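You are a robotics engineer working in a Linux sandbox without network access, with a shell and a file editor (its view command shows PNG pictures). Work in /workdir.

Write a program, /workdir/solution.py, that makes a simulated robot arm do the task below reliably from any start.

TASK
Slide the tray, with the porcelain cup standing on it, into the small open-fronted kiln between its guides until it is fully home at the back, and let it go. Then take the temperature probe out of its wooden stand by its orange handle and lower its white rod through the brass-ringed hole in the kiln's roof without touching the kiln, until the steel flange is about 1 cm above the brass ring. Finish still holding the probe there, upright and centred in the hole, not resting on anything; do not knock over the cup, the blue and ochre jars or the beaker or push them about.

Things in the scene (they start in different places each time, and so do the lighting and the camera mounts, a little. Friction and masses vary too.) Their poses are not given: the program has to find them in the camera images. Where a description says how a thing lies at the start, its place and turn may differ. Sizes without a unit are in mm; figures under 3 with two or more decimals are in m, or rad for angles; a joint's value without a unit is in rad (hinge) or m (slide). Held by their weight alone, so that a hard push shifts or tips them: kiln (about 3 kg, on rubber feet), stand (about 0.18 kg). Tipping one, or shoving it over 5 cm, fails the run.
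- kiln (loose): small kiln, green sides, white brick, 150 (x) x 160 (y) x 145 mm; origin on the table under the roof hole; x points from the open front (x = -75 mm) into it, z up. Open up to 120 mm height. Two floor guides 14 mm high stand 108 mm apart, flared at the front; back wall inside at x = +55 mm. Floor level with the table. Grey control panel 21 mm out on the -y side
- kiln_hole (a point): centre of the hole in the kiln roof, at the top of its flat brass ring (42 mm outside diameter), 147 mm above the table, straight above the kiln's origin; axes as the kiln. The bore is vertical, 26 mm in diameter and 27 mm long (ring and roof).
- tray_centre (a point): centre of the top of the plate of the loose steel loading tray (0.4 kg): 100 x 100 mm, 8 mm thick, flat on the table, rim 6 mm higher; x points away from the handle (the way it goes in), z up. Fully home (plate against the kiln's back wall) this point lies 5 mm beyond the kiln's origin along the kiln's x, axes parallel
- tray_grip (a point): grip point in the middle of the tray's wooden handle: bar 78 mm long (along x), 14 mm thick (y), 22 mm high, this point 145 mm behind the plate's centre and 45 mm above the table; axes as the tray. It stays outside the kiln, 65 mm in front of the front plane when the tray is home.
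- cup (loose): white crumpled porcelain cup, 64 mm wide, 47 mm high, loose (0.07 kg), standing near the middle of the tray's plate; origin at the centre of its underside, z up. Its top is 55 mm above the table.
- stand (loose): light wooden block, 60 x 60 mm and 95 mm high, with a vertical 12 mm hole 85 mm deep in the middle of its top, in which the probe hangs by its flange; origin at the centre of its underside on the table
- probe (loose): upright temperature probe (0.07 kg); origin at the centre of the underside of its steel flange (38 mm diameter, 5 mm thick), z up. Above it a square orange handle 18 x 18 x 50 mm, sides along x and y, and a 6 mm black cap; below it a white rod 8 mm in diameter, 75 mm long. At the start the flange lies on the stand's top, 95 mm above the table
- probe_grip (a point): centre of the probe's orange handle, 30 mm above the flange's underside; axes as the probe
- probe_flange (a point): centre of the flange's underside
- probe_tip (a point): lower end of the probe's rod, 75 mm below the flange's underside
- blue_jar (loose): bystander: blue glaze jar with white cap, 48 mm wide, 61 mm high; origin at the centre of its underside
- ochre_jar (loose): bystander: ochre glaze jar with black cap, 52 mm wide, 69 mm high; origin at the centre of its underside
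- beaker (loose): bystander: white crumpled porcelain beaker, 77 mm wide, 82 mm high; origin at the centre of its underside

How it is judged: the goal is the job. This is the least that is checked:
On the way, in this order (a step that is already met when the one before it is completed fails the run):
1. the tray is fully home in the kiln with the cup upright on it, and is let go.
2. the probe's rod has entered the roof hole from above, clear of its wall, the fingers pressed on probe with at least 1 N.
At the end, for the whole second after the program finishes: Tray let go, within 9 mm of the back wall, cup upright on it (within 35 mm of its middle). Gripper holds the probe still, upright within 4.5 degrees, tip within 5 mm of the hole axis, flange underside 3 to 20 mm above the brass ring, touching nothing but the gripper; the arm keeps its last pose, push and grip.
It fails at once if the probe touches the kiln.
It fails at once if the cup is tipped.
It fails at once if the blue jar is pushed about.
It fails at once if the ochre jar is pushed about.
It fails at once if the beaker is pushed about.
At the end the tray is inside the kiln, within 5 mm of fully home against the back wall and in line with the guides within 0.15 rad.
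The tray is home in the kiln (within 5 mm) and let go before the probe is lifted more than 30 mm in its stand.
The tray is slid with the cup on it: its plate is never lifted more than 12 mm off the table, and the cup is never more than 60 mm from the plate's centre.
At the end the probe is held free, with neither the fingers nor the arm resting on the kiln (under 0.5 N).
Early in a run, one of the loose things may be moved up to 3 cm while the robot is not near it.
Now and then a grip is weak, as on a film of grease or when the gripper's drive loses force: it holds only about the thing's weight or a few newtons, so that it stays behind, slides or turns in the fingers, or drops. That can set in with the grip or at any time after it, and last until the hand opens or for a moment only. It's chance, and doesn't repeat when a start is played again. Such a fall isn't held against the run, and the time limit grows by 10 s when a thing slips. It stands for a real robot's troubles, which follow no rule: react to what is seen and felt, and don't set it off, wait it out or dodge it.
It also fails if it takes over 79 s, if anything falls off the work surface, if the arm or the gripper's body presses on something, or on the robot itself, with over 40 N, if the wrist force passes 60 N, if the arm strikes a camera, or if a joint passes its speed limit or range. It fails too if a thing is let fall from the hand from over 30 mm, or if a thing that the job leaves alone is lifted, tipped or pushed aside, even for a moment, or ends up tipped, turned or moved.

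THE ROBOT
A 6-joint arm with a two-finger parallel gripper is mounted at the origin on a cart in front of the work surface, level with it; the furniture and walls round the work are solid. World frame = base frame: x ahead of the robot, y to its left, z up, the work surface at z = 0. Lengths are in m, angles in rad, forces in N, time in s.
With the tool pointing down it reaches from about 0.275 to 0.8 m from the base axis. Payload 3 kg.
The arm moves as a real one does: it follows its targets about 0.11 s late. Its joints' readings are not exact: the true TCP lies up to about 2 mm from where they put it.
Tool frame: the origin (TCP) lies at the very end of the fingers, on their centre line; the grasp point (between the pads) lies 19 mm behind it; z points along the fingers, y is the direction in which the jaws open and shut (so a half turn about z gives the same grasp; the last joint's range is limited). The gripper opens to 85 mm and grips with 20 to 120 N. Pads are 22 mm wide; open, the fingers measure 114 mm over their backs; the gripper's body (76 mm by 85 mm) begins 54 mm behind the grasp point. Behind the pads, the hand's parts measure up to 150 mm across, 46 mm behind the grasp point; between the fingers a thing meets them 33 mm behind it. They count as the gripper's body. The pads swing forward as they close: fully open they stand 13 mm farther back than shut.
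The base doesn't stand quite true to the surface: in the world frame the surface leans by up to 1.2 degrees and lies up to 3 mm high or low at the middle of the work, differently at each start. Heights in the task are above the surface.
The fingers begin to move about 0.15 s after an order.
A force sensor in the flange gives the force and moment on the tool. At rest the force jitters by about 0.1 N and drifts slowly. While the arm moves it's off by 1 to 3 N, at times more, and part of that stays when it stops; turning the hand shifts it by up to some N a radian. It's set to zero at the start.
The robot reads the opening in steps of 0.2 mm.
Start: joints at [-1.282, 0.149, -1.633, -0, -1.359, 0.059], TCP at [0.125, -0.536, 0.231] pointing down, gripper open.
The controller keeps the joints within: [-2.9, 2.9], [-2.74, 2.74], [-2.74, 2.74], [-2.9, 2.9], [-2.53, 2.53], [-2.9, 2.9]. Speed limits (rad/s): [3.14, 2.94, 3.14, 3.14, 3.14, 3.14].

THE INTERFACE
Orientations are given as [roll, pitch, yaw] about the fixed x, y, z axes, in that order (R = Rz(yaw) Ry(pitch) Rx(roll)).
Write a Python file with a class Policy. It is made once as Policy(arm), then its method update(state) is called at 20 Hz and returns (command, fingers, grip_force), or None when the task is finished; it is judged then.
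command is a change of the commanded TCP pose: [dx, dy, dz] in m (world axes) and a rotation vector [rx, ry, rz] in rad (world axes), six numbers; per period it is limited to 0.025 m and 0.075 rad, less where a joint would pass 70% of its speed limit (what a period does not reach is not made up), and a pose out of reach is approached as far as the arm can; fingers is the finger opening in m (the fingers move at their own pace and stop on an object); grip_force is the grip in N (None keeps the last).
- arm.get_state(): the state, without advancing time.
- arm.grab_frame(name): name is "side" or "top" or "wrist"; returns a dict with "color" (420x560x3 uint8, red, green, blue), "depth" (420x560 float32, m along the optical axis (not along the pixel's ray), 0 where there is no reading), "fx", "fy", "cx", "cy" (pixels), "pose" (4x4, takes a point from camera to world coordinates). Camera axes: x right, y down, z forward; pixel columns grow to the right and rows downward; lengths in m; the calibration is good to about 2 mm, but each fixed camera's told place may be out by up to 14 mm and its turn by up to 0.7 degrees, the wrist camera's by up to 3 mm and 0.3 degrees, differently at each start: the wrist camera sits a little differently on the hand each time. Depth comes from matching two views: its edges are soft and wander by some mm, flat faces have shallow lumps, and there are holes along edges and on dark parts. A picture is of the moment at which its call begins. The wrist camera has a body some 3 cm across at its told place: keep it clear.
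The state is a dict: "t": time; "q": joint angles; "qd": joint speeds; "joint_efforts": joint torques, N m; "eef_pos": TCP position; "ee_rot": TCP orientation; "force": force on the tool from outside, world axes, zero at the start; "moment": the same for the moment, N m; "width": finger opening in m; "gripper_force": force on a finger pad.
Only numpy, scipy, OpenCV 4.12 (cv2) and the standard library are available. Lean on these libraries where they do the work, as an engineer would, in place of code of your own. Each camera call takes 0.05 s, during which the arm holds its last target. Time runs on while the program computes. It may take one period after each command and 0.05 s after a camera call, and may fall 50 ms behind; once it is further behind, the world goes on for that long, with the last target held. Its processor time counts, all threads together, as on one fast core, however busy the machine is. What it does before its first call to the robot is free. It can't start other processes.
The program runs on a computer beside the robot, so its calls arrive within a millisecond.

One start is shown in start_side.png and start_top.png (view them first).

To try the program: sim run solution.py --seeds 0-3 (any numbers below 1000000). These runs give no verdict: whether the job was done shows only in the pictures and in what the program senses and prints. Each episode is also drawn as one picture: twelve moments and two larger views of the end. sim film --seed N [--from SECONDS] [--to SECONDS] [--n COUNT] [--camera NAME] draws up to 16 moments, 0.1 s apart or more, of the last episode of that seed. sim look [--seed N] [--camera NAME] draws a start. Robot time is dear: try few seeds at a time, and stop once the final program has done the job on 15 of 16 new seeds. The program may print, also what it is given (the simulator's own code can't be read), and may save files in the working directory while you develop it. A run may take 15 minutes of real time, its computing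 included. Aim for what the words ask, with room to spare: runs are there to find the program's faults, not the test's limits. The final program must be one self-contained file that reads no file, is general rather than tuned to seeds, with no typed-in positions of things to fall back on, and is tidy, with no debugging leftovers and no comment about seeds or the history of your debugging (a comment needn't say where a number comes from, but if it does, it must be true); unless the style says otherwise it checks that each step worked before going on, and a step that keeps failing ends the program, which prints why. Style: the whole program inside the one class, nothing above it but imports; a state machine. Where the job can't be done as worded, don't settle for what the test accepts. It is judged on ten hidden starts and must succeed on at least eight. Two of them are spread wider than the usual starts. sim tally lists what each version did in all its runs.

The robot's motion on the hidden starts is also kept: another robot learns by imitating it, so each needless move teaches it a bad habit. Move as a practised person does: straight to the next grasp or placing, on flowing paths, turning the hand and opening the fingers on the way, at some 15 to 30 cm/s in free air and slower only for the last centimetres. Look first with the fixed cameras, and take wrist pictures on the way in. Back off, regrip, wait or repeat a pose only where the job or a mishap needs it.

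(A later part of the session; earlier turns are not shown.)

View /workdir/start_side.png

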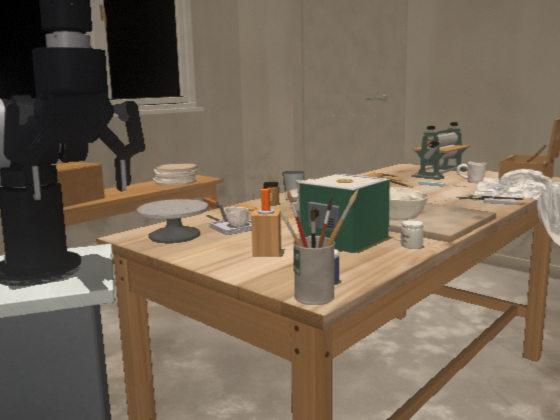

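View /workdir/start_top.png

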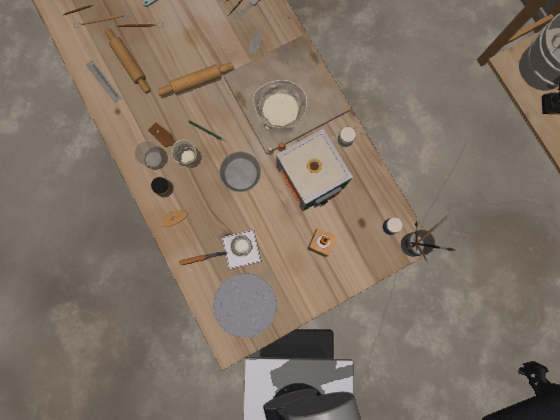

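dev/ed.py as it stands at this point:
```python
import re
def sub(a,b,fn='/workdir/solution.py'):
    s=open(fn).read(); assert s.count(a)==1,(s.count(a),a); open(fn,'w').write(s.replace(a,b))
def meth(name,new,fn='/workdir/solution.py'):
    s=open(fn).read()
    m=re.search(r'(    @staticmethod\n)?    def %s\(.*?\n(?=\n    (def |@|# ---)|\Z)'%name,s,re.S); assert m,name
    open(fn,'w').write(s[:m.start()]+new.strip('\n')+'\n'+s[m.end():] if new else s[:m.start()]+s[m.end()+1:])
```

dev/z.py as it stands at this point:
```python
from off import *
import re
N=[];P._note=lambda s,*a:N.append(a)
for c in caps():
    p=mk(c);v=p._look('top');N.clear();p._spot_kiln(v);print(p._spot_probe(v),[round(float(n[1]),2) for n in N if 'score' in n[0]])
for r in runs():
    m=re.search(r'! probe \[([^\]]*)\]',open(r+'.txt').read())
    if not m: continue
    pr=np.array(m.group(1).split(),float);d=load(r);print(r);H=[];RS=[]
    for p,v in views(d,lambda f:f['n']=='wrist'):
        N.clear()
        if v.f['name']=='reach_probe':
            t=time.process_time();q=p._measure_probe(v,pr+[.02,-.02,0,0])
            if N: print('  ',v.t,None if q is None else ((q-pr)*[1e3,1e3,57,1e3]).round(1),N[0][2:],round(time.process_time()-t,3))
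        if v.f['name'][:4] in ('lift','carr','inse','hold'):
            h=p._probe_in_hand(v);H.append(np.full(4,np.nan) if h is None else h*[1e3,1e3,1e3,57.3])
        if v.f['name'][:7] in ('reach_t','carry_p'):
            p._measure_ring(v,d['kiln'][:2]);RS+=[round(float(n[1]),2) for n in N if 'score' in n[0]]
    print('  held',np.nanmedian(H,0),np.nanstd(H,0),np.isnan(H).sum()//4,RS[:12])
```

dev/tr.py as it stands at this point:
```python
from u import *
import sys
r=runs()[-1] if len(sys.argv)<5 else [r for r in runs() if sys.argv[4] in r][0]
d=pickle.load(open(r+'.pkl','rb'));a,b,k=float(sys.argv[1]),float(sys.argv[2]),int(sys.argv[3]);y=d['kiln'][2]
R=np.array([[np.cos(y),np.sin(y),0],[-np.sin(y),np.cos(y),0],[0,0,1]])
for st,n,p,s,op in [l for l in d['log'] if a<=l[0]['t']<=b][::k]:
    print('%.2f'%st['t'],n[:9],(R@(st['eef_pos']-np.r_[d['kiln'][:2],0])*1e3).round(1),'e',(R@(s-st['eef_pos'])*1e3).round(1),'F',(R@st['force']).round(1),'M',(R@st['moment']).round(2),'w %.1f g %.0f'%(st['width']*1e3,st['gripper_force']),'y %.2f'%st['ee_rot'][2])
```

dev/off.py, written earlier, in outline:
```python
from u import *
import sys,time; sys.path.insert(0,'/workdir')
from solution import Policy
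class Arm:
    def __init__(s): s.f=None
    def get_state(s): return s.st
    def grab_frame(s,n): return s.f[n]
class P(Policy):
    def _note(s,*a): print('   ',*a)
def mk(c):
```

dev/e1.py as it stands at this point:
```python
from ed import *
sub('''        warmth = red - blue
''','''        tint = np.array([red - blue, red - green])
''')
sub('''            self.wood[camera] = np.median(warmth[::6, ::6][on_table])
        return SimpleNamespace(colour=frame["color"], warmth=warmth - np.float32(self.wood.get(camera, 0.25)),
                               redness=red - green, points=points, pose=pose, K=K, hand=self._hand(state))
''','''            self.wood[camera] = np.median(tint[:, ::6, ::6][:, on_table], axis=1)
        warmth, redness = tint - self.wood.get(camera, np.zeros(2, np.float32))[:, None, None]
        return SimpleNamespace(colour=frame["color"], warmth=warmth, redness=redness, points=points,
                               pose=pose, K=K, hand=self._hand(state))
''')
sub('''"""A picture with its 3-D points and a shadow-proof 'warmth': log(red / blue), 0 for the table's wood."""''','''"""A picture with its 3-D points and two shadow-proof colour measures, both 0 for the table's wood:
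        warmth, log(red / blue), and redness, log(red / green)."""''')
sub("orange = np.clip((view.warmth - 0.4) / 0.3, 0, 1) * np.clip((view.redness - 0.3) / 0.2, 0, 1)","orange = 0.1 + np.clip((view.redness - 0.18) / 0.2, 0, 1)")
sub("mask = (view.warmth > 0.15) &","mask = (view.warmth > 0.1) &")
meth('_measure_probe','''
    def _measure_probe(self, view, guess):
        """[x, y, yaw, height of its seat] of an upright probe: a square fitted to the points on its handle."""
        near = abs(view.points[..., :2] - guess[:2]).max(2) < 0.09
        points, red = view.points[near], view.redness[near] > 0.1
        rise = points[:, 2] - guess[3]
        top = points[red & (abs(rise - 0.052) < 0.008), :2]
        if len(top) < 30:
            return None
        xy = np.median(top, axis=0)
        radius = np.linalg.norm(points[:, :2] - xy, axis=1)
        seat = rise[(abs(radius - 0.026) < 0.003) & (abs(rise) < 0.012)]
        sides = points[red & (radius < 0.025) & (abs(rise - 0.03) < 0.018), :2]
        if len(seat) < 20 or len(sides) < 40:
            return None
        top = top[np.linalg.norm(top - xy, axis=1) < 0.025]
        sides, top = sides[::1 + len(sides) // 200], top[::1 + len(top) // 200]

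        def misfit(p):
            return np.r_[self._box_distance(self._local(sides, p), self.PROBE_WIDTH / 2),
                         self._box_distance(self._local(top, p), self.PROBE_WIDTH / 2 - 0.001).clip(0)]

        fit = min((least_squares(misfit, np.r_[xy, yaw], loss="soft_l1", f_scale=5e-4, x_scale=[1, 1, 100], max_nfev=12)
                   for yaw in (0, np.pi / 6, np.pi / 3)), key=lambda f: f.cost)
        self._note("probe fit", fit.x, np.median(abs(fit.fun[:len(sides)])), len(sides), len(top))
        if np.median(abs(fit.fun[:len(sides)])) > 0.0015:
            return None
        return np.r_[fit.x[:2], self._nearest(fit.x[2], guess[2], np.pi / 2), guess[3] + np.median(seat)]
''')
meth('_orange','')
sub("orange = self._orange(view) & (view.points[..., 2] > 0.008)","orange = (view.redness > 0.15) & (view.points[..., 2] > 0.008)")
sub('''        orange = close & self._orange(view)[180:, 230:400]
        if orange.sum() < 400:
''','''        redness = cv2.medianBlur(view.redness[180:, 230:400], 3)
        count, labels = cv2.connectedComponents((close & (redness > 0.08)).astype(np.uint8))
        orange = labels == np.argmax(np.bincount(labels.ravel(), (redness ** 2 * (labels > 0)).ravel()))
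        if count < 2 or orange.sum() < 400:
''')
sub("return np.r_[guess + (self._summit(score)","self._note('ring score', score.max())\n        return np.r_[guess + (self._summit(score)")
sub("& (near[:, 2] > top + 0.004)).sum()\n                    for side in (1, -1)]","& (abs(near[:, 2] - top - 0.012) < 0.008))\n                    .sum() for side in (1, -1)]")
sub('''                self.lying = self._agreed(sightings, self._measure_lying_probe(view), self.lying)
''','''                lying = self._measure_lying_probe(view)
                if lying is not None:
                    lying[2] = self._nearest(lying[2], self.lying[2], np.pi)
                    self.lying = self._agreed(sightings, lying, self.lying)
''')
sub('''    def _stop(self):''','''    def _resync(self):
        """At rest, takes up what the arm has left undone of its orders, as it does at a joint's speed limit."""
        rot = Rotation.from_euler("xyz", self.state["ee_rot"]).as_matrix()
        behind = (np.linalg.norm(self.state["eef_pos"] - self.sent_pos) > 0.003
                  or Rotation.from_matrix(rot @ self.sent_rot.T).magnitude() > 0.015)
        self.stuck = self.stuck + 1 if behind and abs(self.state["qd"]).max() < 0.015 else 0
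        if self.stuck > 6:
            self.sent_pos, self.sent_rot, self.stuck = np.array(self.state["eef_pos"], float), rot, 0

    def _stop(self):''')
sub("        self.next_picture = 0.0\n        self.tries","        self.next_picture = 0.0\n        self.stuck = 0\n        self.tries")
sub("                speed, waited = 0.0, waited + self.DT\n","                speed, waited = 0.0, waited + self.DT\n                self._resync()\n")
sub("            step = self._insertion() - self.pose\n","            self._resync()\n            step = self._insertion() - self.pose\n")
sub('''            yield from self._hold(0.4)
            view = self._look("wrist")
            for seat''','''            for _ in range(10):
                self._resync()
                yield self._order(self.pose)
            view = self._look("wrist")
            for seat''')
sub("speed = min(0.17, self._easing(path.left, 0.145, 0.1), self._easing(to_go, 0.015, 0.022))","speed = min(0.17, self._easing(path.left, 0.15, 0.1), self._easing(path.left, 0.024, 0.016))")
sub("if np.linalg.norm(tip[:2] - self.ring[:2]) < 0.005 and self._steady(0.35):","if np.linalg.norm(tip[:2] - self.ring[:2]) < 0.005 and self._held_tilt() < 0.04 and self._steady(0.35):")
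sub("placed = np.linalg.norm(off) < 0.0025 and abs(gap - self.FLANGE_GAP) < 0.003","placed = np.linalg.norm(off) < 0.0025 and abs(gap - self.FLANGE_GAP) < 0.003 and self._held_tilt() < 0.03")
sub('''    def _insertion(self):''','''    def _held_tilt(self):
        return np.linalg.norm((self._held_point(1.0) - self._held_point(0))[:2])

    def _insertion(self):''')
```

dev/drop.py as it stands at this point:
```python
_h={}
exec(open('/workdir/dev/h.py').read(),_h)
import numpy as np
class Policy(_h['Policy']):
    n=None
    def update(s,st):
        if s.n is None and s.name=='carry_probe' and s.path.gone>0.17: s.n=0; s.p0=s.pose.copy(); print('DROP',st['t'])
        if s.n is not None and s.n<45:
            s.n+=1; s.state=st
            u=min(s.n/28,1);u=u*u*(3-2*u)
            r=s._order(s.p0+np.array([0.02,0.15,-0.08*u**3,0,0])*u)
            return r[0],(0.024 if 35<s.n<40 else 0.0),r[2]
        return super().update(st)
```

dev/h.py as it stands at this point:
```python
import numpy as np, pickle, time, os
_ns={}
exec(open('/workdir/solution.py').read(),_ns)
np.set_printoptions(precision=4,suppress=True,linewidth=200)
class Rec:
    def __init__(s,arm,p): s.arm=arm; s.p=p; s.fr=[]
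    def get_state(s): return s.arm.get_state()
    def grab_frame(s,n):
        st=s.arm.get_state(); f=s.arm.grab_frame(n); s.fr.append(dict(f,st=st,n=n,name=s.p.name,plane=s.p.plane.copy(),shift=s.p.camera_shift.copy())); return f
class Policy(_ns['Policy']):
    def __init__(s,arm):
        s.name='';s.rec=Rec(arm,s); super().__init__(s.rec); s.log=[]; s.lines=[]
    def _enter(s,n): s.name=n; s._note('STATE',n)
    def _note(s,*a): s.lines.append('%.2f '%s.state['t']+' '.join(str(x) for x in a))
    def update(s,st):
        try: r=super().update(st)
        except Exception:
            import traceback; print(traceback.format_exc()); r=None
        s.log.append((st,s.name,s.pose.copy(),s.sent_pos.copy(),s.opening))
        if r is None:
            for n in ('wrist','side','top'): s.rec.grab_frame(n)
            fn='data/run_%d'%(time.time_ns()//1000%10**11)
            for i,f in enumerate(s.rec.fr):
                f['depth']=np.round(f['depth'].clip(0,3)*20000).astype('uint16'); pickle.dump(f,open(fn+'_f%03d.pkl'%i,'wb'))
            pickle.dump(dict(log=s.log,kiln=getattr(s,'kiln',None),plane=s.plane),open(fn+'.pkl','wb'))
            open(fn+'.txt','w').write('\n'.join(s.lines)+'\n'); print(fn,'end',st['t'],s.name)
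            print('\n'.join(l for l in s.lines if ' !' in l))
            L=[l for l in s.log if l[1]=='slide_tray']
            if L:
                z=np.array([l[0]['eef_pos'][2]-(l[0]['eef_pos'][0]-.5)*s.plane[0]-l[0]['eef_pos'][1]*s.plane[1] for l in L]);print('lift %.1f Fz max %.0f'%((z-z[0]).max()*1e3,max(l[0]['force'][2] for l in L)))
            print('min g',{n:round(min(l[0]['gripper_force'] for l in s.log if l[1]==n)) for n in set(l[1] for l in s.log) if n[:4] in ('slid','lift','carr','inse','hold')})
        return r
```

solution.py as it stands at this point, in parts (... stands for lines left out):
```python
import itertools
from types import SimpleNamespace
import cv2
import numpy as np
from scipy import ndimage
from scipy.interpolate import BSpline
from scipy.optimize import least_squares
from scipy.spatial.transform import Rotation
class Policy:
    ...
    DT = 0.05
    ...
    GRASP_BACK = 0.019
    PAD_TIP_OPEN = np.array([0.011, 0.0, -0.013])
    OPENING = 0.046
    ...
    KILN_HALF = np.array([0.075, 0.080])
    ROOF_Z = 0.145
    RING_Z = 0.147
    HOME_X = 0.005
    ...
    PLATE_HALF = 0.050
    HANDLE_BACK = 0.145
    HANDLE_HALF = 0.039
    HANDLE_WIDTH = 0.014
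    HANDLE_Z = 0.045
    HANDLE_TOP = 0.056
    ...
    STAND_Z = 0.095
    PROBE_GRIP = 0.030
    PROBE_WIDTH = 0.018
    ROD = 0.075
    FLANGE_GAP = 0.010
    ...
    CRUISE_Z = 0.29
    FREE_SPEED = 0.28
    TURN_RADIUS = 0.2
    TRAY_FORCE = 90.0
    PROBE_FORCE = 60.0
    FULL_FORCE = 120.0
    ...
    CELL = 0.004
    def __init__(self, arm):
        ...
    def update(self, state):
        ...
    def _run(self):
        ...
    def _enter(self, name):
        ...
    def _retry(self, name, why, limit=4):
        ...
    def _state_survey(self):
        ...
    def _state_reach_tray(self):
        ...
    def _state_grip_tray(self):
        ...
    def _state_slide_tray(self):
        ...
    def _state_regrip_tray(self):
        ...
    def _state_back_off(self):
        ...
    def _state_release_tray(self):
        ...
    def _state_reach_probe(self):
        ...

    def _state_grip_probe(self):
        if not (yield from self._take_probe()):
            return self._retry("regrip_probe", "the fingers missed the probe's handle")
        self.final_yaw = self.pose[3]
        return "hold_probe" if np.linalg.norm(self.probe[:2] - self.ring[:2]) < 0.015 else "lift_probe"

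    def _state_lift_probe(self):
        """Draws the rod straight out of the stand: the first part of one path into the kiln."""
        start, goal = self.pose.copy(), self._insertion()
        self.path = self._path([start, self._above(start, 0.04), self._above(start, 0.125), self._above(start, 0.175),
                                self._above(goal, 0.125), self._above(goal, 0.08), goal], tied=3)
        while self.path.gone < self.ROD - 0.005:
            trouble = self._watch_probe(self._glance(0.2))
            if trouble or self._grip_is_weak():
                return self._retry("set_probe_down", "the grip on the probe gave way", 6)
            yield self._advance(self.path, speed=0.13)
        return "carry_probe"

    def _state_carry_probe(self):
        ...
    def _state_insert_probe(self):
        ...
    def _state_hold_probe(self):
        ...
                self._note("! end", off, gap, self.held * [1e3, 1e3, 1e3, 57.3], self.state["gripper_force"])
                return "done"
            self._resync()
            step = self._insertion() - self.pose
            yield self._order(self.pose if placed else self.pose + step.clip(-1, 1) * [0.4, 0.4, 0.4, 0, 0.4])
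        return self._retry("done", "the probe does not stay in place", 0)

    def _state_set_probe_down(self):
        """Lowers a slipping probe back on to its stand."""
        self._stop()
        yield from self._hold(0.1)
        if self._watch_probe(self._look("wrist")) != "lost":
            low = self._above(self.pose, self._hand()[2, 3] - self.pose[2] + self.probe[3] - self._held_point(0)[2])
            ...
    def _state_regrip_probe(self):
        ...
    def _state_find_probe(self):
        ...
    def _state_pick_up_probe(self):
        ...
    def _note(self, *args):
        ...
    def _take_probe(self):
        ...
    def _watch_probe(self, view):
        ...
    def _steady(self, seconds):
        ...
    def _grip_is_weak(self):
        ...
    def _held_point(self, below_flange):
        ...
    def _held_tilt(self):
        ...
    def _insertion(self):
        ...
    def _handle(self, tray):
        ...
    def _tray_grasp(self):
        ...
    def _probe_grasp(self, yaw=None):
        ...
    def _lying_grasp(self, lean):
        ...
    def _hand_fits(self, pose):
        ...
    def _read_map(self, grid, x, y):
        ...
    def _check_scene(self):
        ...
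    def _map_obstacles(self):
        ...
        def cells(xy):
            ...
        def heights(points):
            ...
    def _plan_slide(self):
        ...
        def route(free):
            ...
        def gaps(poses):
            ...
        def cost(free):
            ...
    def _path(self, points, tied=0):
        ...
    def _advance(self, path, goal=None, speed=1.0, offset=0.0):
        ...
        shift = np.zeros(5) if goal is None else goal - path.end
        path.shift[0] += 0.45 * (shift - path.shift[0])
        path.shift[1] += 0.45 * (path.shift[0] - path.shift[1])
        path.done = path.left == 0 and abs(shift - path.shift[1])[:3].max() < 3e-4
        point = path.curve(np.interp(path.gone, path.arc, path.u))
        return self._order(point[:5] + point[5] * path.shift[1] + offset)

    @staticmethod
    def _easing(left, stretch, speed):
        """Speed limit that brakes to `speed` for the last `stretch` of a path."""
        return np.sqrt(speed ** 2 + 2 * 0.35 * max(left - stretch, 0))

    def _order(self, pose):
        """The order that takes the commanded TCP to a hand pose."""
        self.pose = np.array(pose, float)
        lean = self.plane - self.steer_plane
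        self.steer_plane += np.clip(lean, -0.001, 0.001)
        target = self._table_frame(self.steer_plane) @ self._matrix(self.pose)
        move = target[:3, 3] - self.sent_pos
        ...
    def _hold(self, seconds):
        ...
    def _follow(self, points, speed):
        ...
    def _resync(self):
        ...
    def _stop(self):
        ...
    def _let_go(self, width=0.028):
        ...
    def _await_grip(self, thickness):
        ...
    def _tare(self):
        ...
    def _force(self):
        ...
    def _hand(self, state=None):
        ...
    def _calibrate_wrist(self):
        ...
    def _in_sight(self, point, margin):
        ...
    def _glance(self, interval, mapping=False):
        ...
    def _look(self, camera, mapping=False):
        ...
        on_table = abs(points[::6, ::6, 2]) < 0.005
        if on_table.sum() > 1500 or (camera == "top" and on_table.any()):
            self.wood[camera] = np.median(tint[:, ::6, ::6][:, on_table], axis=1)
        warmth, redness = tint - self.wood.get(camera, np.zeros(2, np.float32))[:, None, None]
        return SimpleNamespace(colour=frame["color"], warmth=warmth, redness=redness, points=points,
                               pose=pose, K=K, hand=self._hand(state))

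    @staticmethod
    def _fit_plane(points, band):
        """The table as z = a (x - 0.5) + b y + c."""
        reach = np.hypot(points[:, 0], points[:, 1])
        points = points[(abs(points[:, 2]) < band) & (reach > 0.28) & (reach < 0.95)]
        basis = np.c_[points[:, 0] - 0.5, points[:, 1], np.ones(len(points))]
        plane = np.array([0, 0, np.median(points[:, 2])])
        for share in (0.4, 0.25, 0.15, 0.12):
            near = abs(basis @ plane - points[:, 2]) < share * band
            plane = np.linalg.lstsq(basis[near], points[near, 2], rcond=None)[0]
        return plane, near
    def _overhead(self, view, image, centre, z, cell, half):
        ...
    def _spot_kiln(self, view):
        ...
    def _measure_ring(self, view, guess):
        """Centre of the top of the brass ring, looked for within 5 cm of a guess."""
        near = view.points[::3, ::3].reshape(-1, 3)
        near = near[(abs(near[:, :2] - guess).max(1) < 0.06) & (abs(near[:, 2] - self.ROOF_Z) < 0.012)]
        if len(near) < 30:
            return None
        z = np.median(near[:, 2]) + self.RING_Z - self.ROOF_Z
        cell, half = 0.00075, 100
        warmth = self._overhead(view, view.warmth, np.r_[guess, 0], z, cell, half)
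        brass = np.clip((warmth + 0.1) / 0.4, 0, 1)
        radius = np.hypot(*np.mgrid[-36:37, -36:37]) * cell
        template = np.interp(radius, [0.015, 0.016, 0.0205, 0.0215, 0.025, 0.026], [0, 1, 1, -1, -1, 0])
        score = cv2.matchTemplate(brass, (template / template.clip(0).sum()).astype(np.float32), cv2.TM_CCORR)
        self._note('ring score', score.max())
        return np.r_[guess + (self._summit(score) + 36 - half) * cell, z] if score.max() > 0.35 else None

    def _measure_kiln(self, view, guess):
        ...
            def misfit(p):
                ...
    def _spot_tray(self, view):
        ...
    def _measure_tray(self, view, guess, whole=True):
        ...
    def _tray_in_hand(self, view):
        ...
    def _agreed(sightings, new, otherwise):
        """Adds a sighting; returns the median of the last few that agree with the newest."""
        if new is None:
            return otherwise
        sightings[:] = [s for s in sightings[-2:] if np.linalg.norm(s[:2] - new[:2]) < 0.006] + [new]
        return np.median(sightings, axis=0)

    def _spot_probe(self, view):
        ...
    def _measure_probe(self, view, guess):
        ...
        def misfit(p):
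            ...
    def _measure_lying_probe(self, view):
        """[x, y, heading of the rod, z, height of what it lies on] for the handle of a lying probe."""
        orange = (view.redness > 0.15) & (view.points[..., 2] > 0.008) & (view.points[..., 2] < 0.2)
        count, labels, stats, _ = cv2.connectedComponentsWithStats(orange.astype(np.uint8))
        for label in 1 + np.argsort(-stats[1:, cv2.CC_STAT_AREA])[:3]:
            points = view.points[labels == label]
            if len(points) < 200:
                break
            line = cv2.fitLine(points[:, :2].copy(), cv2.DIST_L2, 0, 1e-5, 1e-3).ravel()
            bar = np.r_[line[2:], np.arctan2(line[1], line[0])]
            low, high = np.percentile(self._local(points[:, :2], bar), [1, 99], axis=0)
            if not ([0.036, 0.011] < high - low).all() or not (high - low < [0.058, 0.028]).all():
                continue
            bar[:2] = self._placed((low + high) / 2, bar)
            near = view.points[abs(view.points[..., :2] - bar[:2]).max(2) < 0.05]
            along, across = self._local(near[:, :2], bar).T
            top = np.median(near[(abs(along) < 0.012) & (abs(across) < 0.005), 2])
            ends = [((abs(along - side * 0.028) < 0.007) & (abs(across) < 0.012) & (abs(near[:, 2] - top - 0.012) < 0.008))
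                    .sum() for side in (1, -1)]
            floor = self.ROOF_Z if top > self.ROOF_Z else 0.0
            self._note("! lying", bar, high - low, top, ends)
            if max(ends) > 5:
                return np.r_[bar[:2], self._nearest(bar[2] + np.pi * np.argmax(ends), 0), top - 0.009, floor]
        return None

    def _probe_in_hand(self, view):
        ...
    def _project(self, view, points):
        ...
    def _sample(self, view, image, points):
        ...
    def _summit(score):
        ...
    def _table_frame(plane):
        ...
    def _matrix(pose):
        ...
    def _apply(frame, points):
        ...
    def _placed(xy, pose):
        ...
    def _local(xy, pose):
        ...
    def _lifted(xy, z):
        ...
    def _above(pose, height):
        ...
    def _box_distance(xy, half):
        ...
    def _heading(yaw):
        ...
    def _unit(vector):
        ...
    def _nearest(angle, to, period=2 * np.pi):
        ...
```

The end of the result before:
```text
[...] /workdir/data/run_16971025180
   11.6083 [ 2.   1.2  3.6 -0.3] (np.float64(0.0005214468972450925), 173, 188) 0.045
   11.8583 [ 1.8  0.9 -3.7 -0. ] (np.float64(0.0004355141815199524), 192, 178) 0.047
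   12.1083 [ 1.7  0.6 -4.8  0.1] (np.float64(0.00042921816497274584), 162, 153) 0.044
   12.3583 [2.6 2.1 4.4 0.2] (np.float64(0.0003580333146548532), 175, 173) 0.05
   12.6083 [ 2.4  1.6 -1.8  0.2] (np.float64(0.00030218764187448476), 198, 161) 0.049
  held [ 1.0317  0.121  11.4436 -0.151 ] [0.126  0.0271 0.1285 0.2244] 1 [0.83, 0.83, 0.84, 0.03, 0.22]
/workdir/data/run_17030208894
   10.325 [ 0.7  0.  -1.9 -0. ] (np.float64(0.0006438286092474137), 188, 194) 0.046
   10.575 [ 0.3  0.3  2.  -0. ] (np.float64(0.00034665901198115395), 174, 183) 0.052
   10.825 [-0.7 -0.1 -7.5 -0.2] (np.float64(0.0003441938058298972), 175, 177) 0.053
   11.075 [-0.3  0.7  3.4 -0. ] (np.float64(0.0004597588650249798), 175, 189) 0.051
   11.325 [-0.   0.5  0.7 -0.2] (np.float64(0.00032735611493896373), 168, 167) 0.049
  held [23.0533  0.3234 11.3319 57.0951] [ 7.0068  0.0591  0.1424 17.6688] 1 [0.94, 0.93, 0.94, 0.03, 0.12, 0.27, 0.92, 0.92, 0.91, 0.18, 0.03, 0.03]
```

```bash
cd /workdir/dev; cat > e1.py <<'E'
from ed import *
sub("np.r_[self._box_distance(self._local(sides, p), self.PROBE_WIDTH / 2),","np.r_[self._box_distance(self._local(sides, p), self.PROBE_WIDTH / 2 - 0.003) - 0.003,")
sub("for yaw in (0, np.pi / 6, np.pi / 3)), key","for yaw in (0, np.pi / 4)), key")
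sub("x_scale=[1, 1, 100], max_nfev=12)","x_scale=[1, 1, 100], max_nfev=10)")
sub("near = abs(view.points[..., :2] - guess[:2]).max(2) < 0.09","near = self._within(view.points, guess, 0.09)")
sub("view.points[abs(view.points[..., :2] - bar[:2]).max(2) < 0.05]","view.points[self._within(view.points, bar, 0.05)]")
sub("near[(abs(near[:, :2] - guess).max(1) < 0.06) &","near[self._within(near, guess, 0.06) &")
sub('''    @staticmethod
    def _heading''','''    @staticmethod
    def _within(points, centre, half):
        return (abs(points[..., 0] - float(centre[0])) < half) & (abs(points[..., 1] - float(centre[1])) < half)

    @staticmethod
    def _heading''')
sub("score.max() > 0.35","score.max() > 0.55")
sub("sightings[-2:] if","sightings[-3:] if")
E
python3 e1.py; python3 z.py | tail -42 | cut -c1-130 | grep -v held
cat > fault.py <<'E'
_h={}
exec(open('/workdir/dev/h.py').read(),_h)
import numpy as np
class Policy(_h['Policy']):
    spoiled=False; n=None; m=None
    def _check_scene(s):
        super()._check_scene()
        if not s.spoiled: s.spoiled=True; s.kiln=np.r_[s._placed(np.array([0,.02]),s.kiln),s.kiln[2]]; print('KILN SPOILED')
    def update(s,st):
        r=super().update(st)
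        if r is None: return r
        if s.n is None and s.name=='slide_tray' and s.tries and s._local(s.pose[:2],s.kiln)[0]>-.22: s.n=st['t']; print('TRAY SLIP',st['t'])
        if s.n is not None and st['t']-s.n<.3 and s.name=='slide_tray': return r[0],0.0145,r[2]
        if s.m is None and s.name=='lift_probe' and s.path.gone>.03: s.m=st['t']; print('PROBE SLIP',st['t'])
        if s.m is not None and st['t']-s.m<.25 and s.name in('lift_probe','set_probe_down'): return r[0],0.0185,r[2]
        return r
E
cd ..; sim run dev/drop.py --seeds 10; sim run dev/fault.py --seeds 11
```

```text
   11.5667 [ 0.4  0.7  1.8 -0.1] (np.float64(0.0003560154746543986), 192, 192) 0.028
/workdir/data/run_16469750892
   11.0083 [ 0.3 -0.1  4.3 -0.4] (np.float64(0.0005502997008545157), 166, 156) 0.02
   11.2583 [-0.4 -0.1  2.  -0.2] (np.float64(0.000462451490535613), 175, 148) 0.02
   11.5083 [-0.1 -0.  -0.9 -0.3] (np.float64(0.000290977781616399), 166, 188) 0.02
   11.7583 [ 0.1  0.2  6.  -0.2] (np.float64(0.0003833426496364931), 178, 175) 0.021
/workdir/data/run_16471473095
   11.9167 [-0.3  0.1  5.5 -0.2] (np.float64(0.0003819655774471844), 174, 172) 0.021
   12.1667 [ 0.3  0.4 -5.3 -0.2] (np.float64(0.00024517413070613246), 166, 153) 0.021
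   12.4167 [-0.8  0.2 -5.6 -0.3] (np.float64(0.00039164715516643196), 157, 175) 0.022
   12.6667 [-0.2  0.1 -0.9 -0.1] (np.float64(0.00026331859393126725), 165, 199) 0.023
   12.9167 [-0.1  0.8  1.1 -0.1] (np.float64(0.00033838395737643967), 173, 187) 0.021
/workdir/data/run_16472548108
   10.5667 [ 0.1 -0.  -6.6 -0.1] (np.float64(0.0004989904688373001), 181, 152) 0.022
   10.8167 [-0.7  0.6  0.4  0. ] (np.float64(0.0004296479167459951), 167, 152) 0.019
   11.0667 [-0.6  0.2 -7.1 -0.1] (np.float64(0.0004264571897802192), 165, 145) 0.023
   11.3167 [ 0.2  1.   2.2 -0. ] (np.float64(0.0004306409980078963), 181, 192) 0.026
   11.5667 [ 0.1  0.6 -2.8 -0.2] (np.float64(0.00033528062845568796), 162, 200) 0.024
/workdir/data/run_16800258738
   11.9 [-0.3  0.9  3.9 -0.4] (np.float64(0.000586899525681475), 156, 148) 0.019
   12.15 [ 0.6  1.  -5.7 -0.2] (np.float64(0.00041897549755103534), 152, 120) 0.023
   12.4 [ 0.5  0.4  4.5 -0.1] (np.float64(0.00026303583995881084), 174, 189) 0.023
   12.65 [ 0.3  0.7 -2.9 -0.2] (np.float64(0.00036653517779758164), 180, 192) 0.022
/workdir/data/run_16971025180
   11.6083 [ 2.   1.2  3.9 -0.3] (np.float64(0.0005033993786370972), 173, 188) 0.022
   11.8583 [ 1.8  0.9 -2.6 -0. ] (np.float64(0.0004191316367871353), 192, 178) 0.021
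   12.1083 [ 1.7  0.6 -4.3  0.1] (np.float64(0.00044302627121449315), 162, 153) 0.019
   12.3583 [2.5 2.1 4.7 0.2] (np.float64(0.0003358366031746378), 175, 173) 0.019
   12.6083 [ 2.2  1.5 -1.7  0.2] (np.float64(0.0002953769662549543), 198, 161) 0.023
/workdir/data/run_17030208894
   10.325 [ 0.7  0.1 -1.6 -0. ] (np.float64(0.0005787666982233462), 188, 194) 0.019
   10.575 [ 0.3  0.4  2.1 -0. ] (np.float64(0.0003346254340273751), 174, 183) 0.02
   10.825 [-0.7 -0.1 -7.  -0.2] (np.float64(0.0003261682593540833), 175, 177) 0.02
   11.075 [-0.4  0.5  4.6 -0. ] (np.float64(0.00042223074032936465), 175, 189) 0.021
   11.325 [-0.1  0.5  0.4 -0.2] (np.float64(0.0003072297961736264), 168, 167) 0.02
seed 10: ran (20.01 s, 0.11 s of it while the program computed)
  peaks (forces smoothed over 0.04 s; joint_speed as a share of its limit): {'wrist_N': 18.14, 'joint_speed': 0.45}
  printed:
    DROP 14.3583
    16.6 s: the probe fell out of the fingers; trying again.
    Giving up: the probe lies where the hand cannot get at it.
    data/run_17313404142 end 18.5083 pick_up_probe
    5.36 ! kiln moved [ 0.0069 -0.02    0.0046] [0.0006 0.0045]
    5.36 ! scene [ 0.6592 -0.1379  5.1467] [ 0.4727  0.0419 -1.521 ] [ 0.4247 -0.1072  0.      0.095 ] [ 0.0007 -0.0042] True [-0.0186  0.0079 -0.    ] [0.0046 0.0022 0.0014]
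    5.46 ! plan [-0.2416 -0.0935 -0.3845] 5 0.0115 0.0516
    9.36 ! home -0.002054616667620107 2.5546005158271834 [ 2.3665  9.1873 13.83  ] [0.     0.     0.0025 0.     0.    ]
    9.96 ! tray (array([0.0066, 0.0017]), np.float64(-0.0011953578229810802))
    12.46 ! probe [ 0.4228 -0.1084  0.7714  0.0946] 4
    12.91 ! held [ 0.1812  0.2046 11.7894 -0.3744]
    18.51 ! lying [ 0.4007  0.1595 -1.5127] [0.0466 0.0175] 0.02141083 [np.int64(223), np.int64(2)]
    lift 0.0 Fz max 15
    min g {'carry_probe': 59, 'lift_probe': 58, 'slide_tray': 88}
seed 10 drawn, picture: /workdir/pics/film_26_10.png
1 run
seed 11: ran (24.87 s, 0.12 s of it while the program computed)
  peaks (forces smoothed over 0.04 s; joint_speed as a share of its limit): {'wrist_N': 16.59, 'joint_speed': 0.29}
  printed:
    KILN SPOILED
    6.5 s: the grip on the tray gave way; trying again.
    TRAY SLIP 10.025
    10.2 s: the grip on the tray gave way; trying again.
    13.4 s: the tray is not home; trying again.
    16.7 s: the wrist camera did not find the kiln and the tray; trying again.
    20.0 s: the wrist camera did not find the kiln and the tray; trying again.
    Giving up: the wrist camera did not find the kiln and the tray.
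    data/run_17458504877 end 23.425 reach_tray
    5.83 ! kiln moved [-0.0084  0.0254  0.0084] [-0.0007  0.0059]
    5.83 ! scene [ 0.6733 -0.0237  5.0997] [ 0.4766  0.2157 -1.845 ] [ 0.4888 -0.1274  0.      0.095 ] [0.0172 0.0038] True [ 0.0076 -0.0087 -0.0012] [ 0.005  -0.0006  0.0022]
    5.92 ! plan [-0.296  -0.1117 -0.6615] 14 0.0049 -0.0111
    6.47 ! slip None [-0.1438  0.0504] 0.012276 0.013764 16.88815176486969
    7.08 ! plan [-0.2911 -0.1092 -0.604 ] 14 0.0023 -0.0109
    10.22 ! slip [-0.1453  0.0539] [-0.1424  0.0473] 0.012276 0.014508 1.8684704974293709
    12.82 ! home 0.0036077604904736216 10.467539924867674 [12.9528 12.6855 12.8902] [ 0.0007  0.0003 -0.0019  0.      0.    ]
    13.43 ! tray (array([0.0016, 0.0015]), np.float64(-0.011313988938273845))
    lift 1.7 Fz max 8
    min g {'slide_tray': 29}
seed 11 drawn, picture: /workdir/pics/film_27_11.png
1 run
```

```bash
cd /workdir/dev; grep kiln ../data/run_17313404142.txt ../data/run_17030208894.txt -h| cut -c1-170; awk '$1>12' ../data/run_17458504877.txt | cut -c1-170; python3 tr.py 8.5 13 3 17458504877; grep -h " kiln \[" ../data/*.txt | grep -v '^0.00\|^[56]\.' | cut -c1-130
```

View /workdir/pics/film_27_11.png

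```text
0.00 kiln [ 0.6517 -0.1136  5.1216] [ 0.0007 -0.0003] 0.0015236763348538411 0.14588670432567596 44 45
2.86 kiln [ 0.6531 -0.1183  5.128 ] [ 0.0001 -0.0004] 0.0020707943453199145 0.14730511605739594 36 30
3.16 kiln [ 0.6528 -0.1181  5.1286] [ 0.0001 -0.0006] 0.0024698202849636384 0.1472163051366806 46 44
3.46 kiln [ 0.6592 -0.1379  5.1467] [ 0.001  -0.0007] 0.002369728720994131 0.1470630019903183 32 24
5.36 kiln [ 0.6586 -0.1337  5.1263] [ 0.0009 -0.0008] 0.001594737075980175 0.14461497962474823 43 44
5.36 ! kiln moved [ 0.0069 -0.02    0.0046] [0.0006 0.0045]
0.00 kiln [ 0.6517 -0.1136  5.1216] [ 0.0007 -0.0003] 0.0015236763348538411 0.14588670432567596 44 45
2.88 kiln [ 0.6531 -0.1184  5.1274] [ 0.0001 -0.0007] 0.0017760034512131902 0.14739547669887543 36 30
3.17 kiln [ 0.6528 -0.1181  5.1273] [ 0.0001 -0.0005] 0.002472291825178003 0.14724193513393402 45 45
3.48 kiln [ 0.6592 -0.1379  5.1111] [-0.0004 -0.0021] 0.002292088836136242 0.14710883796215057 31 22
5.38 kiln [ 0.6585 -0.1336  5.1274] [ 0.0008 -0.0008] 0.001486660947269299 0.14493010938167572 43 46
5.38 ! kiln moved [ 0.0069 -0.02    0.0058] [0.0006 0.0046]
12.12 handle [0.0725 0.0131] [0.6283 0.1414] -1.1394168138504028
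12.53 handle [0.0726 0.0131] [0.6375 0.1232] -1.1371243000030518
12.82 ! home 0.0036077604904736216 10.467539924867674 [12.9528 12.6855 12.8902] [ 0.0007  0.0003 -0.0019  0.      0.    ]
12.82 STATE release_tray
13.12 STATE reach_probe
13.43 handle [0.0775 0.013 ] [0.6405 0.1178] 5.088434640561239
13.43 ! tray (array([0.0016, 0.0015]), np.float64(-0.011313988938273845))
13.43 STATE reach_tray
14.97 ring score 0.102325864
15.28 ring score 0.08606157
15.57 ring score 0.08383815
15.57 handle [0.0719 0.014 ] [0.6411 0.1183] 5.105162326489584
15.88 handle [0.0713 0.0121] [0.6415 0.1192] 5.094362441693441
16.18 handle [0.0722 0.012 ] [0.6412 0.1197] 5.088281218205587
16.48 handle [0.0732 0.0123] [0.641  0.1194] 5.082282368336813
16.73 STATE reach_tray
18.02 ring score 0.13472989
18.32 ring score 0.1117802
18.62 ring score 0.114261165
18.93 ring score 0.106407374
18.93 handle [0.0702 0.012 ] [0.6425 0.1181] 5.090930644665853
19.23 handle [0.0701 0.0131] [0.6415 0.119 ] 5.079794708882467
19.52 handle [0.0721 0.0124] [0.6412 0.1194] 5.087737862263815
19.82 handle [0.0721 0.012 ] [0.6409 0.1194] 5.101172629986898
20.02 STATE reach_tray
21.43 ring score 0.08693133
21.73 ring score 0.10188472
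22.02 ring score 0.10191691
22.32 ring score 0.08737996
22.32 handle [0.0712 0.0132] [0.6413 0.1181] 5.078725401555197
22.62 handle [0.0722 0.0121] [0.6418 0.1196] 5.0833895842181605
22.93 handle [0.0722 0.0116] [0.6412 0.1193] 5.083661142979757
23.23 handle [0.0724 0.0123] [0.6405 0.1198] 5.0864532629596155
8.53 slide_tra [-376.8  -73.3   26.2] e [17.2 -7.5 -0.3] F [-3.6  0.5 -0.3] M [ 0.04  0.1  -0.06] w 13.0 g 54 y 1.96
8.72 slide_tra [-358.4  -84.6   26.4] e [20.6 -5.8 -0.3] F [-4.1 -0.3 -1. ] M [-0.07  0.13 -0.16] w 13.0 g 54 y 2.10
8.88 slide_tra [-341.   -91.3   26.5] e [26.3  0.2 -0.2] F [-2.4  0.7 -0.1] M [ 0.04  0.13 -0.04] w 13.0 g 54 y 2.20
9.03 slide_tra [-318.3  -92.6   26.8] e [28.2 16.6 -0.4] F [-2.6 -0.2 -1.1] M [0.13 0.16 0.06] w 13.0 g 54 y 2.27
9.22 slide_tra [-293.3  -77.4   29.2] e [18.4 19.8 -3. ] F [-2.7  0.3 -0.1] M [-0.21  0.06 -0.07] w 13.0 g 54 y 2.26
9.38 slide_tra [-276.8  -57.7   28.8] e [14.9 18.3 -3.1] F [-3.8  0.2 -0.9] M [-0.18  0.02 -0.04] w 13.0 g 54 y 2.20
9.57 slide_tra [-261.3  -37.6   27.6] e [10.4 12.6 -1.9] F [-3.3 -0.4  2.7] M [-0.25  0.16 -0.08] w 13.0 g 54 y 2.12
9.72 slide_tra [-252.5  -25.1   27.7] e [10.7 10.3 -1.7] F [-13.2  -2.4   7.5] M [-0.69  1.77  0.29] w 12.3 g 89 y 2.07
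9.93 slide_tra [-241.4  -12.4   27.9] e [12.1  7.8 -1.5] F [-11.8  -1.2   6.8] M [-0.41  1.65  0.3 ] w 12.3 g 89 y 2.02
10.07 slide_tra [-231.7   -4.3   28.1] e [16.4  3.7 -1.6] F [-13.2   1.8   3.4] M [-0.05  1.79  0.63] w 12.3 g 89 y 1.99
10.22 regrip_tr [-217.6    0.1   28. ] e [-0.  0. -0.] F [-5.8  1.1  0.5] M [-0.12  0.58  0.02] w 14.5 g 2 y 1.96
10.43 regrip_tr [-209.6   -0.7   27.5] e [-8.   0.8  0.5] F [-2.2  2.4 -2.1] M [ 0.1  -0.11  0.08] w 14.5 g 5 y 1.95
10.57 regrip_tr [-212.7   -0.9   27.5] e [-5.5  0.7  0.5] F [-2.1  0.9 -0.1] M [-0.01  0.01 -0.  ] w 35.3 g 0 y 1.95
10.78 regrip_tr [-214.3   -3.9   27.4] e [-6.   2.9  0.5] F [ 4.  -8.1 -1. ] M [-1.78 -1.05 -0.28] w 45.9 g 4 y 1.96
10.93 grip_tray [-216.5   -3.6   27.5] e [-3.9  2.5  0.5] F [-1.4 -2.2  0.7] M [-0.59 -0.1  -0.07] w 45.9 g 1 y 1.98
11.07 grip_tray [-217.8   -1.8   27.5] e [-2.5  0.8  0.5] F [-1.5  1.2  0.6] M [-0.01  0.02 -0.03] w 40.2 g 0 y 1.98
11.22 grip_tray [-218.9   -0.5   27.5] e [-1.4 -0.6  0.5] F [-1.9  1.   0.1] M [-0.    0.01 -0.02] w 17.7 g 0 y 1.99
11.43 slide_tra [-219.4   -0.5   28.6] e [ 3.5 -0.2 -0.9] F [-2.   1.3 -2.7] M [-0.01  0.26  0.05] w 12.3 g 88 y 1.99
11.57 slide_tra [-219.2   -0.5   28.4] e [17.5  0.7 -1. ] F [-3.6  2.1 -2. ] M [-0.03  0.3   0.05] w 12.3 g 88 y 1.99
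11.72 slide_tra [-209.2   -1.2   28.7] e [25.   1.9 -1.2] F [-2.5  2.7 -1. ] M [0.02 0.06 0.1 ] w 12.3 g 88 y 1.97
11.93 slide_tra [-188.9   -0.3   29.2] e [19.7  0.9 -2. ] F [-8.8 -6.  -0.2] M [-1.49  1.13 -1.2 ] w 12.3 g 90 y 1.96
12.07 slide_tra [-173.1   -0.1   28.7] e [18.7  0.6 -1.4] F [-9.1 -4.4  0.6] M [-1.43  1.03 -1.06] w 12.3 g 89 y 1.96
12.28 slide_tra [-157.2    1.4   29.4] e [11.7 -0.8 -2.2] F [-13.3  -0.1  -0.4] M [-0.57  2.04 -0.48] w 12.3 g 88 y 1.96
12.43 slide_tra [-149.8    1.7   29.4] e [ 6.7 -1.1 -2.3] F [-13.    1.1   0.8] M [-0.42  1.94 -0.32] w 12.3 g 89 y 1.96
12.62 slide_tra [-146.8    1.7   29.3] e [ 6.5 -1.1 -2.3] F [-14.1   0.4   0.9] M [-0.47  2.12 -0.37] w 12.3 g 89 y 1.96
12.78 slide_tra [-144.8    1.7   29.3] e [ 6.8 -1.1 -2.4] F [-13.8   0.4   1.1] M [-0.49  2.14 -0.36] w 12.3 g 89 y 1.96
12.93 release_t [-143.3    1.7   29.5] e [-0.7  0.  -0.2] F [-9.6  1.  -1.4] M [-0.33  1.24 -0.34] w 12.3 g 88 y 1.96
2.75 kiln [ 0.666  -0.156   5.3742] [-0.0009 -0.0015] 0.00229055363057222 0.14654318988323212 33 25
3.05 kiln [ 0.666  -0.1553  5.3701] [ 0.0008 -0.0011] 0.0020002246732381086 0.1463335007429123 44 46
3.35 kiln [ 0.6659 -0.1546  5.3711] [ 0.0003 -0.0013] 0.001552813412781752 0.14626912772655487 32 32
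2.80 kiln [ 0.6369 -0.0808  5.2596] [-0.0008 -0.0004] 0.002308403749333358 0.1473824828863144 40 34
3.10 kiln [ 0.6367 -0.0807  5.2578] [ 0.0004 -0.0009] 0.0019708170894472106 0.14730291068553925 51 52
3.40 kiln [ 0.6364 -0.0806  5.2514] [ 0.0002 -0.0004] 0.002434221817664071 0.14730079472064972 40 40
2.73 kiln [ 0.666  -0.156   5.3766] [-0.0007 -0.0014] 0.0021685554350871898 0.14646659791469574 33 23
3.03 kiln [ 0.666  -0.1553  5.3724] [ 0.0005 -0.0013] 0.0018792785998268946 0.1464107483625412 45 47
3.33 kiln [ 0.6659 -0.1546  5.3741] [ 0.0004 -0.0011] 0.001583304867351604 0.14625929296016693 31 32
3.02 kiln [ 0.6777 -0.0577  5.1119] [ 0.0001 -0.0002] 0.002973304851189018 0.1472621113061905 45 43
3.33 kiln [ 0.6775 -0.0572  5.1103] [ 0.0003 -0.001 ] 0.001765597847833234 0.14722873270511627 44 44
2.72 kiln [ 0.6762 -0.1641  5.1572] [-0.0016  0.0001] 0.0021582391141604586 0.1477496474981308 30 23
3.02 kiln [ 0.676  -0.1639  5.1534] [-0.0002 -0.0001] 0.0026401095848172943 0.14770318567752838 30 31
3.32 kiln [ 0.6758 -0.1638  5.1776] [0.0003 0.0001] 0.001960799494989351 0.1476900428533554 24 20
3.16 kiln [ 0.6745 -0.0457  5.1549] [0.0002 0.0001] 0.002460913864030831 0.14760364592075348 50 49
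3.46 kiln [ 0.6748 -0.0455  5.1548] [ 0.0001 -0.0006] 0.00242827478907991 0.14754490554332733 52 52
2.72 kiln [ 0.6397 -0.1482  5.2016] [-0.001  -0.0003] 0.002589297188279185 0.14751045405864716 45 34
3.02 kiln [ 0.6629 -0.1507  5.1991] [ 0.0002 -0.001 ] 0.002636011278997739 0.14751006662845612 39 40
3.32 kiln [ 0.6628 -0.1505  5.2173] [ 0.0011 -0.0004] 0.0022090940436095 0.147457554936409 33 29
2.97 kiln [ 0.6554 -0.1627  5.1209] [-0.0003 -0.0001] 0.0023552061421603858 0.14678381383419037 32 32
3.27 kiln [ 0.6553 -0.1624  5.1164] [ 0.001  -0.0008] 0.001404625621848355 0.14672093093395233 28 23
3.00 kiln [ 0.6597 -0.0274  5.3174] [ 0.0006 -0.0004] 0.0018328501401432534 0.14719896018505096 25 27
3.30 kiln [ 0.659  -0.0268  5.3153] [-0.     -0.0006] 0.0025553957588903197 0.14718519151210785 46 47
3.60 kiln [ 0.6586 -0.0263  5.3217] [ 0.0007 -0.0009] 0.002028511175314949 0.14713095128536224 42 38
3.11 kiln [ 0.7262 -0.0501  5.3197] [ 0.0008 -0.0008] 0.0009536626027075055 0.14742819964885712 21 23
3.41 kiln [ 0.7252 -0.0495  5.3176] [ 0.0001 -0.0006] 0.0027739290508927697 0.14717836678028107 45 45
3.71 kiln [ 0.7246 -0.0491  5.3318] [-0.     -0.0006] 0.002612363299402485 0.147065207362175 29 28
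2.88 kiln [ 0.6531 -0.1184  5.1274] [ 0.0001 -0.0007] 0.0017760034512131902 0.14739547669887543 36 30
3.17 kiln [ 0.6528 -0.1181  5.1273] [ 0.0001 -0.0005] 0.002472291825178003 0.14724193513393402 45 45
3.48 kiln [ 0.6592 -0.1379  5.1111] [-0.0004 -0.0021] 0.002292088836136242 0.14710883796215057 31 22
2.86 kiln [ 0.6531 -0.1183  5.128 ] [ 0.0001 -0.0004] 0.0020707943453199145 0.14730511605739594 36 30
3.16 kiln [ 0.6528 -0.1181  5.1286] [ 0.0001 -0.0006] 0.0024698202849636384 0.1472163051366806 46 44
3.46 kiln [ 0.6592 -0.1379  5.1467] [ 0.001  -0.0007] 0.002369728720994131 0.1470630019903183 32 24
2.98 kiln [ 0.682  -0.0507  5.095 ] [-0.0004  0.    ] 0.0035186792770357726 0.14635883271694183 42 40
3.27 kiln [ 0.6735 -0.0243  5.1024] [ 0.0007 -0.0009] 0.0026209052394033684 0.14640675485134125 42 41
3.58 kiln [ 0.6731 -0.0232  5.0971] [ 0.0009 -0.0021] 0.002175252057596719 0.14635224640369415 41 41
```

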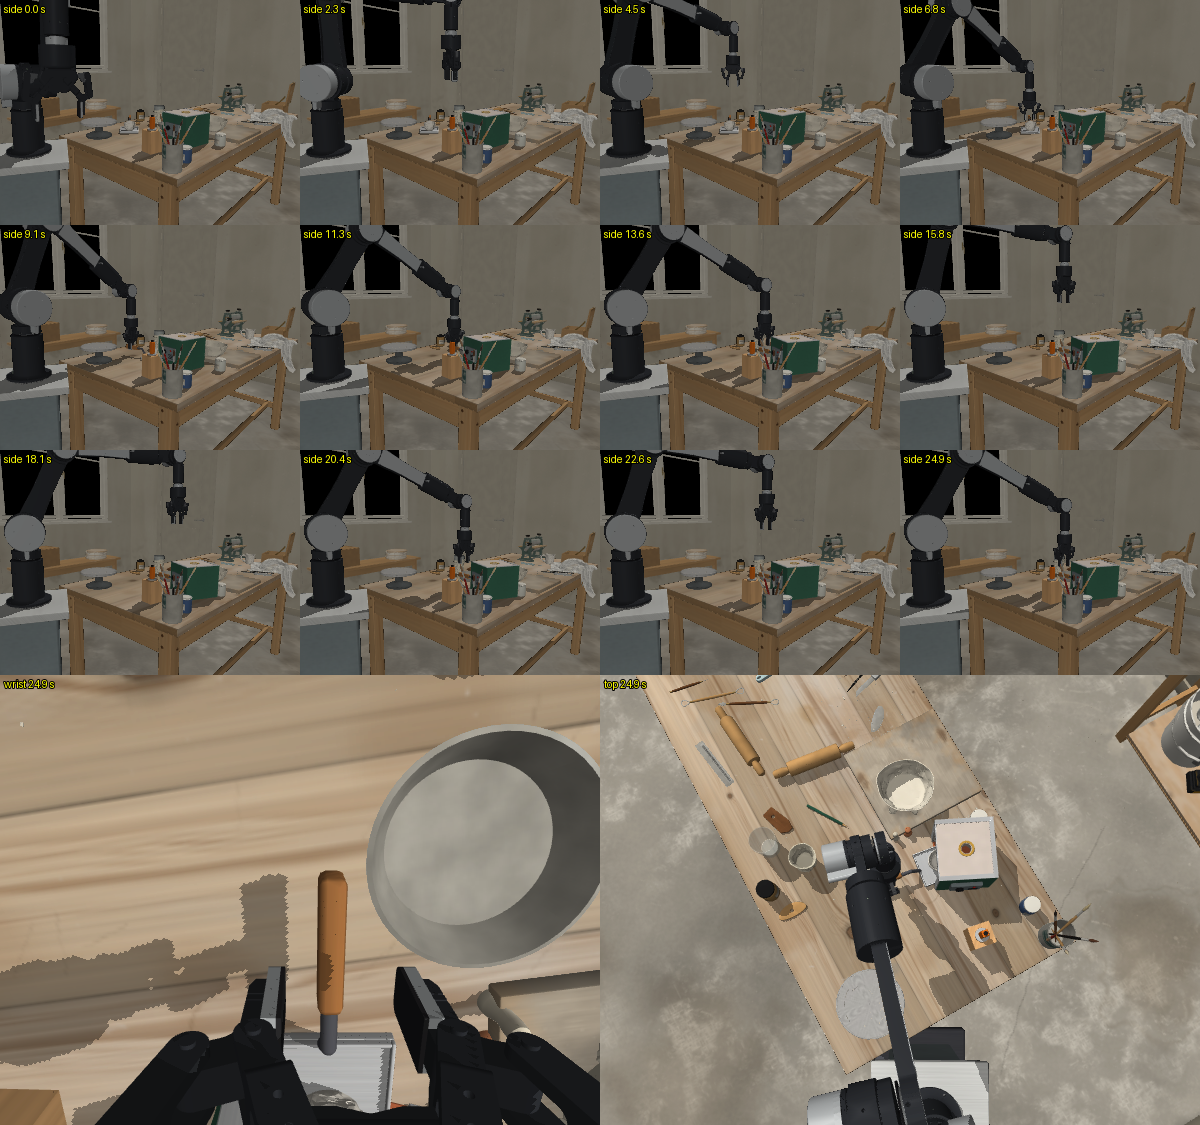

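```bash
cd /workdir/dev; cat > z.py <<'E'
from off import *
for r in runs()[1:]:
    d=pickle.load(open(r+'.pkl','rb'));L=d['log'];p=mk({'st':None});p.start_yaw=L[0][0]['ee_rot'][2]
    g=[l for l in L if l[1]=='grip_tray'];p.state=g[2][0];p.pose=g[2][2];p._tare();F=[];X=[]
    for l in L:
        if l[1]=='slide_tray':
            p.state=l[0];f=p._force();F.append(np.r_[p._local(f[:2],np.r_[0,0,d['kiln'][2]]),f[2]]);X.append(p._local(l[0]['eef_pos'][:2],d['kiln'])[0])
    F=np.array(F);X=np.array(X);n=np.linalg.norm(F[:,:2],axis=1);n2=np.minimum(n[1:],n[:-1]);X=X[1:];F=F[1:]
    a=X<-.29;b=(X>=-.29)&(X<-.146)
    print(r[-11:],'outside max %.1f'%n2[a].max(),'inside max %.1f'%n2[b].max(),'mean',F[b].mean(0).round(1),'side max %.1f'%abs(F[b,1]).max(), 'fz %.0f'%F[b,2].max())
E
python3 z.py
```

```text
16177762811 outside max 2.7 inside max 1.5 mean [ 0.1 -0.5 -3.5] side max 1.3 fz 1
16180452837 outside max 5.3 inside max 2.1 mean [-1.   0.  -3.4] side max 1.2 fz 1
16187768106 outside max 4.1 inside max 2.6 mean [-0.8  0.1 -3.3] side max 1.5 fz 2
16465237611 outside max 3.8 inside max 3.1 mean [-1.3 -0.6 -0.5] side max 1.8 fz 8
16469750892 outside max 3.5 inside max 3.9 mean [ 0.1  0.8 -0.7] side max 4.1 fz 16
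16471473095 outside max 3.7 inside max 1.9 mean [-0.6 -0.1 -3.4] side max 0.9 fz 5
16472548108 outside max 4.2 inside max 2.1 mean [-0.8 -0.1 -0.4] side max 1.4 fz 9
16800258738 outside max 3.7 inside max 2.6 mean [-2.   0.8  0.7] side max 1.7 fz 2
16971025180 outside max 3.6 inside max 3.3 mean [-2.7 -0.5  8. ] side max 1.6 fz 9
17030208894 outside max 3.7 inside max 2.9 mean [-2.2 -0.5  7.9] side max 1.4 fz 11
17313404142 outside max 4.1 inside max 3.0 mean [-2.3 -0.5  8.4] side max 1.5 fz 11
17458504877 outside max 3.4 inside max 12.7 mean [-7.6 -2.2  0.2] side max 8.1 fz 7
```

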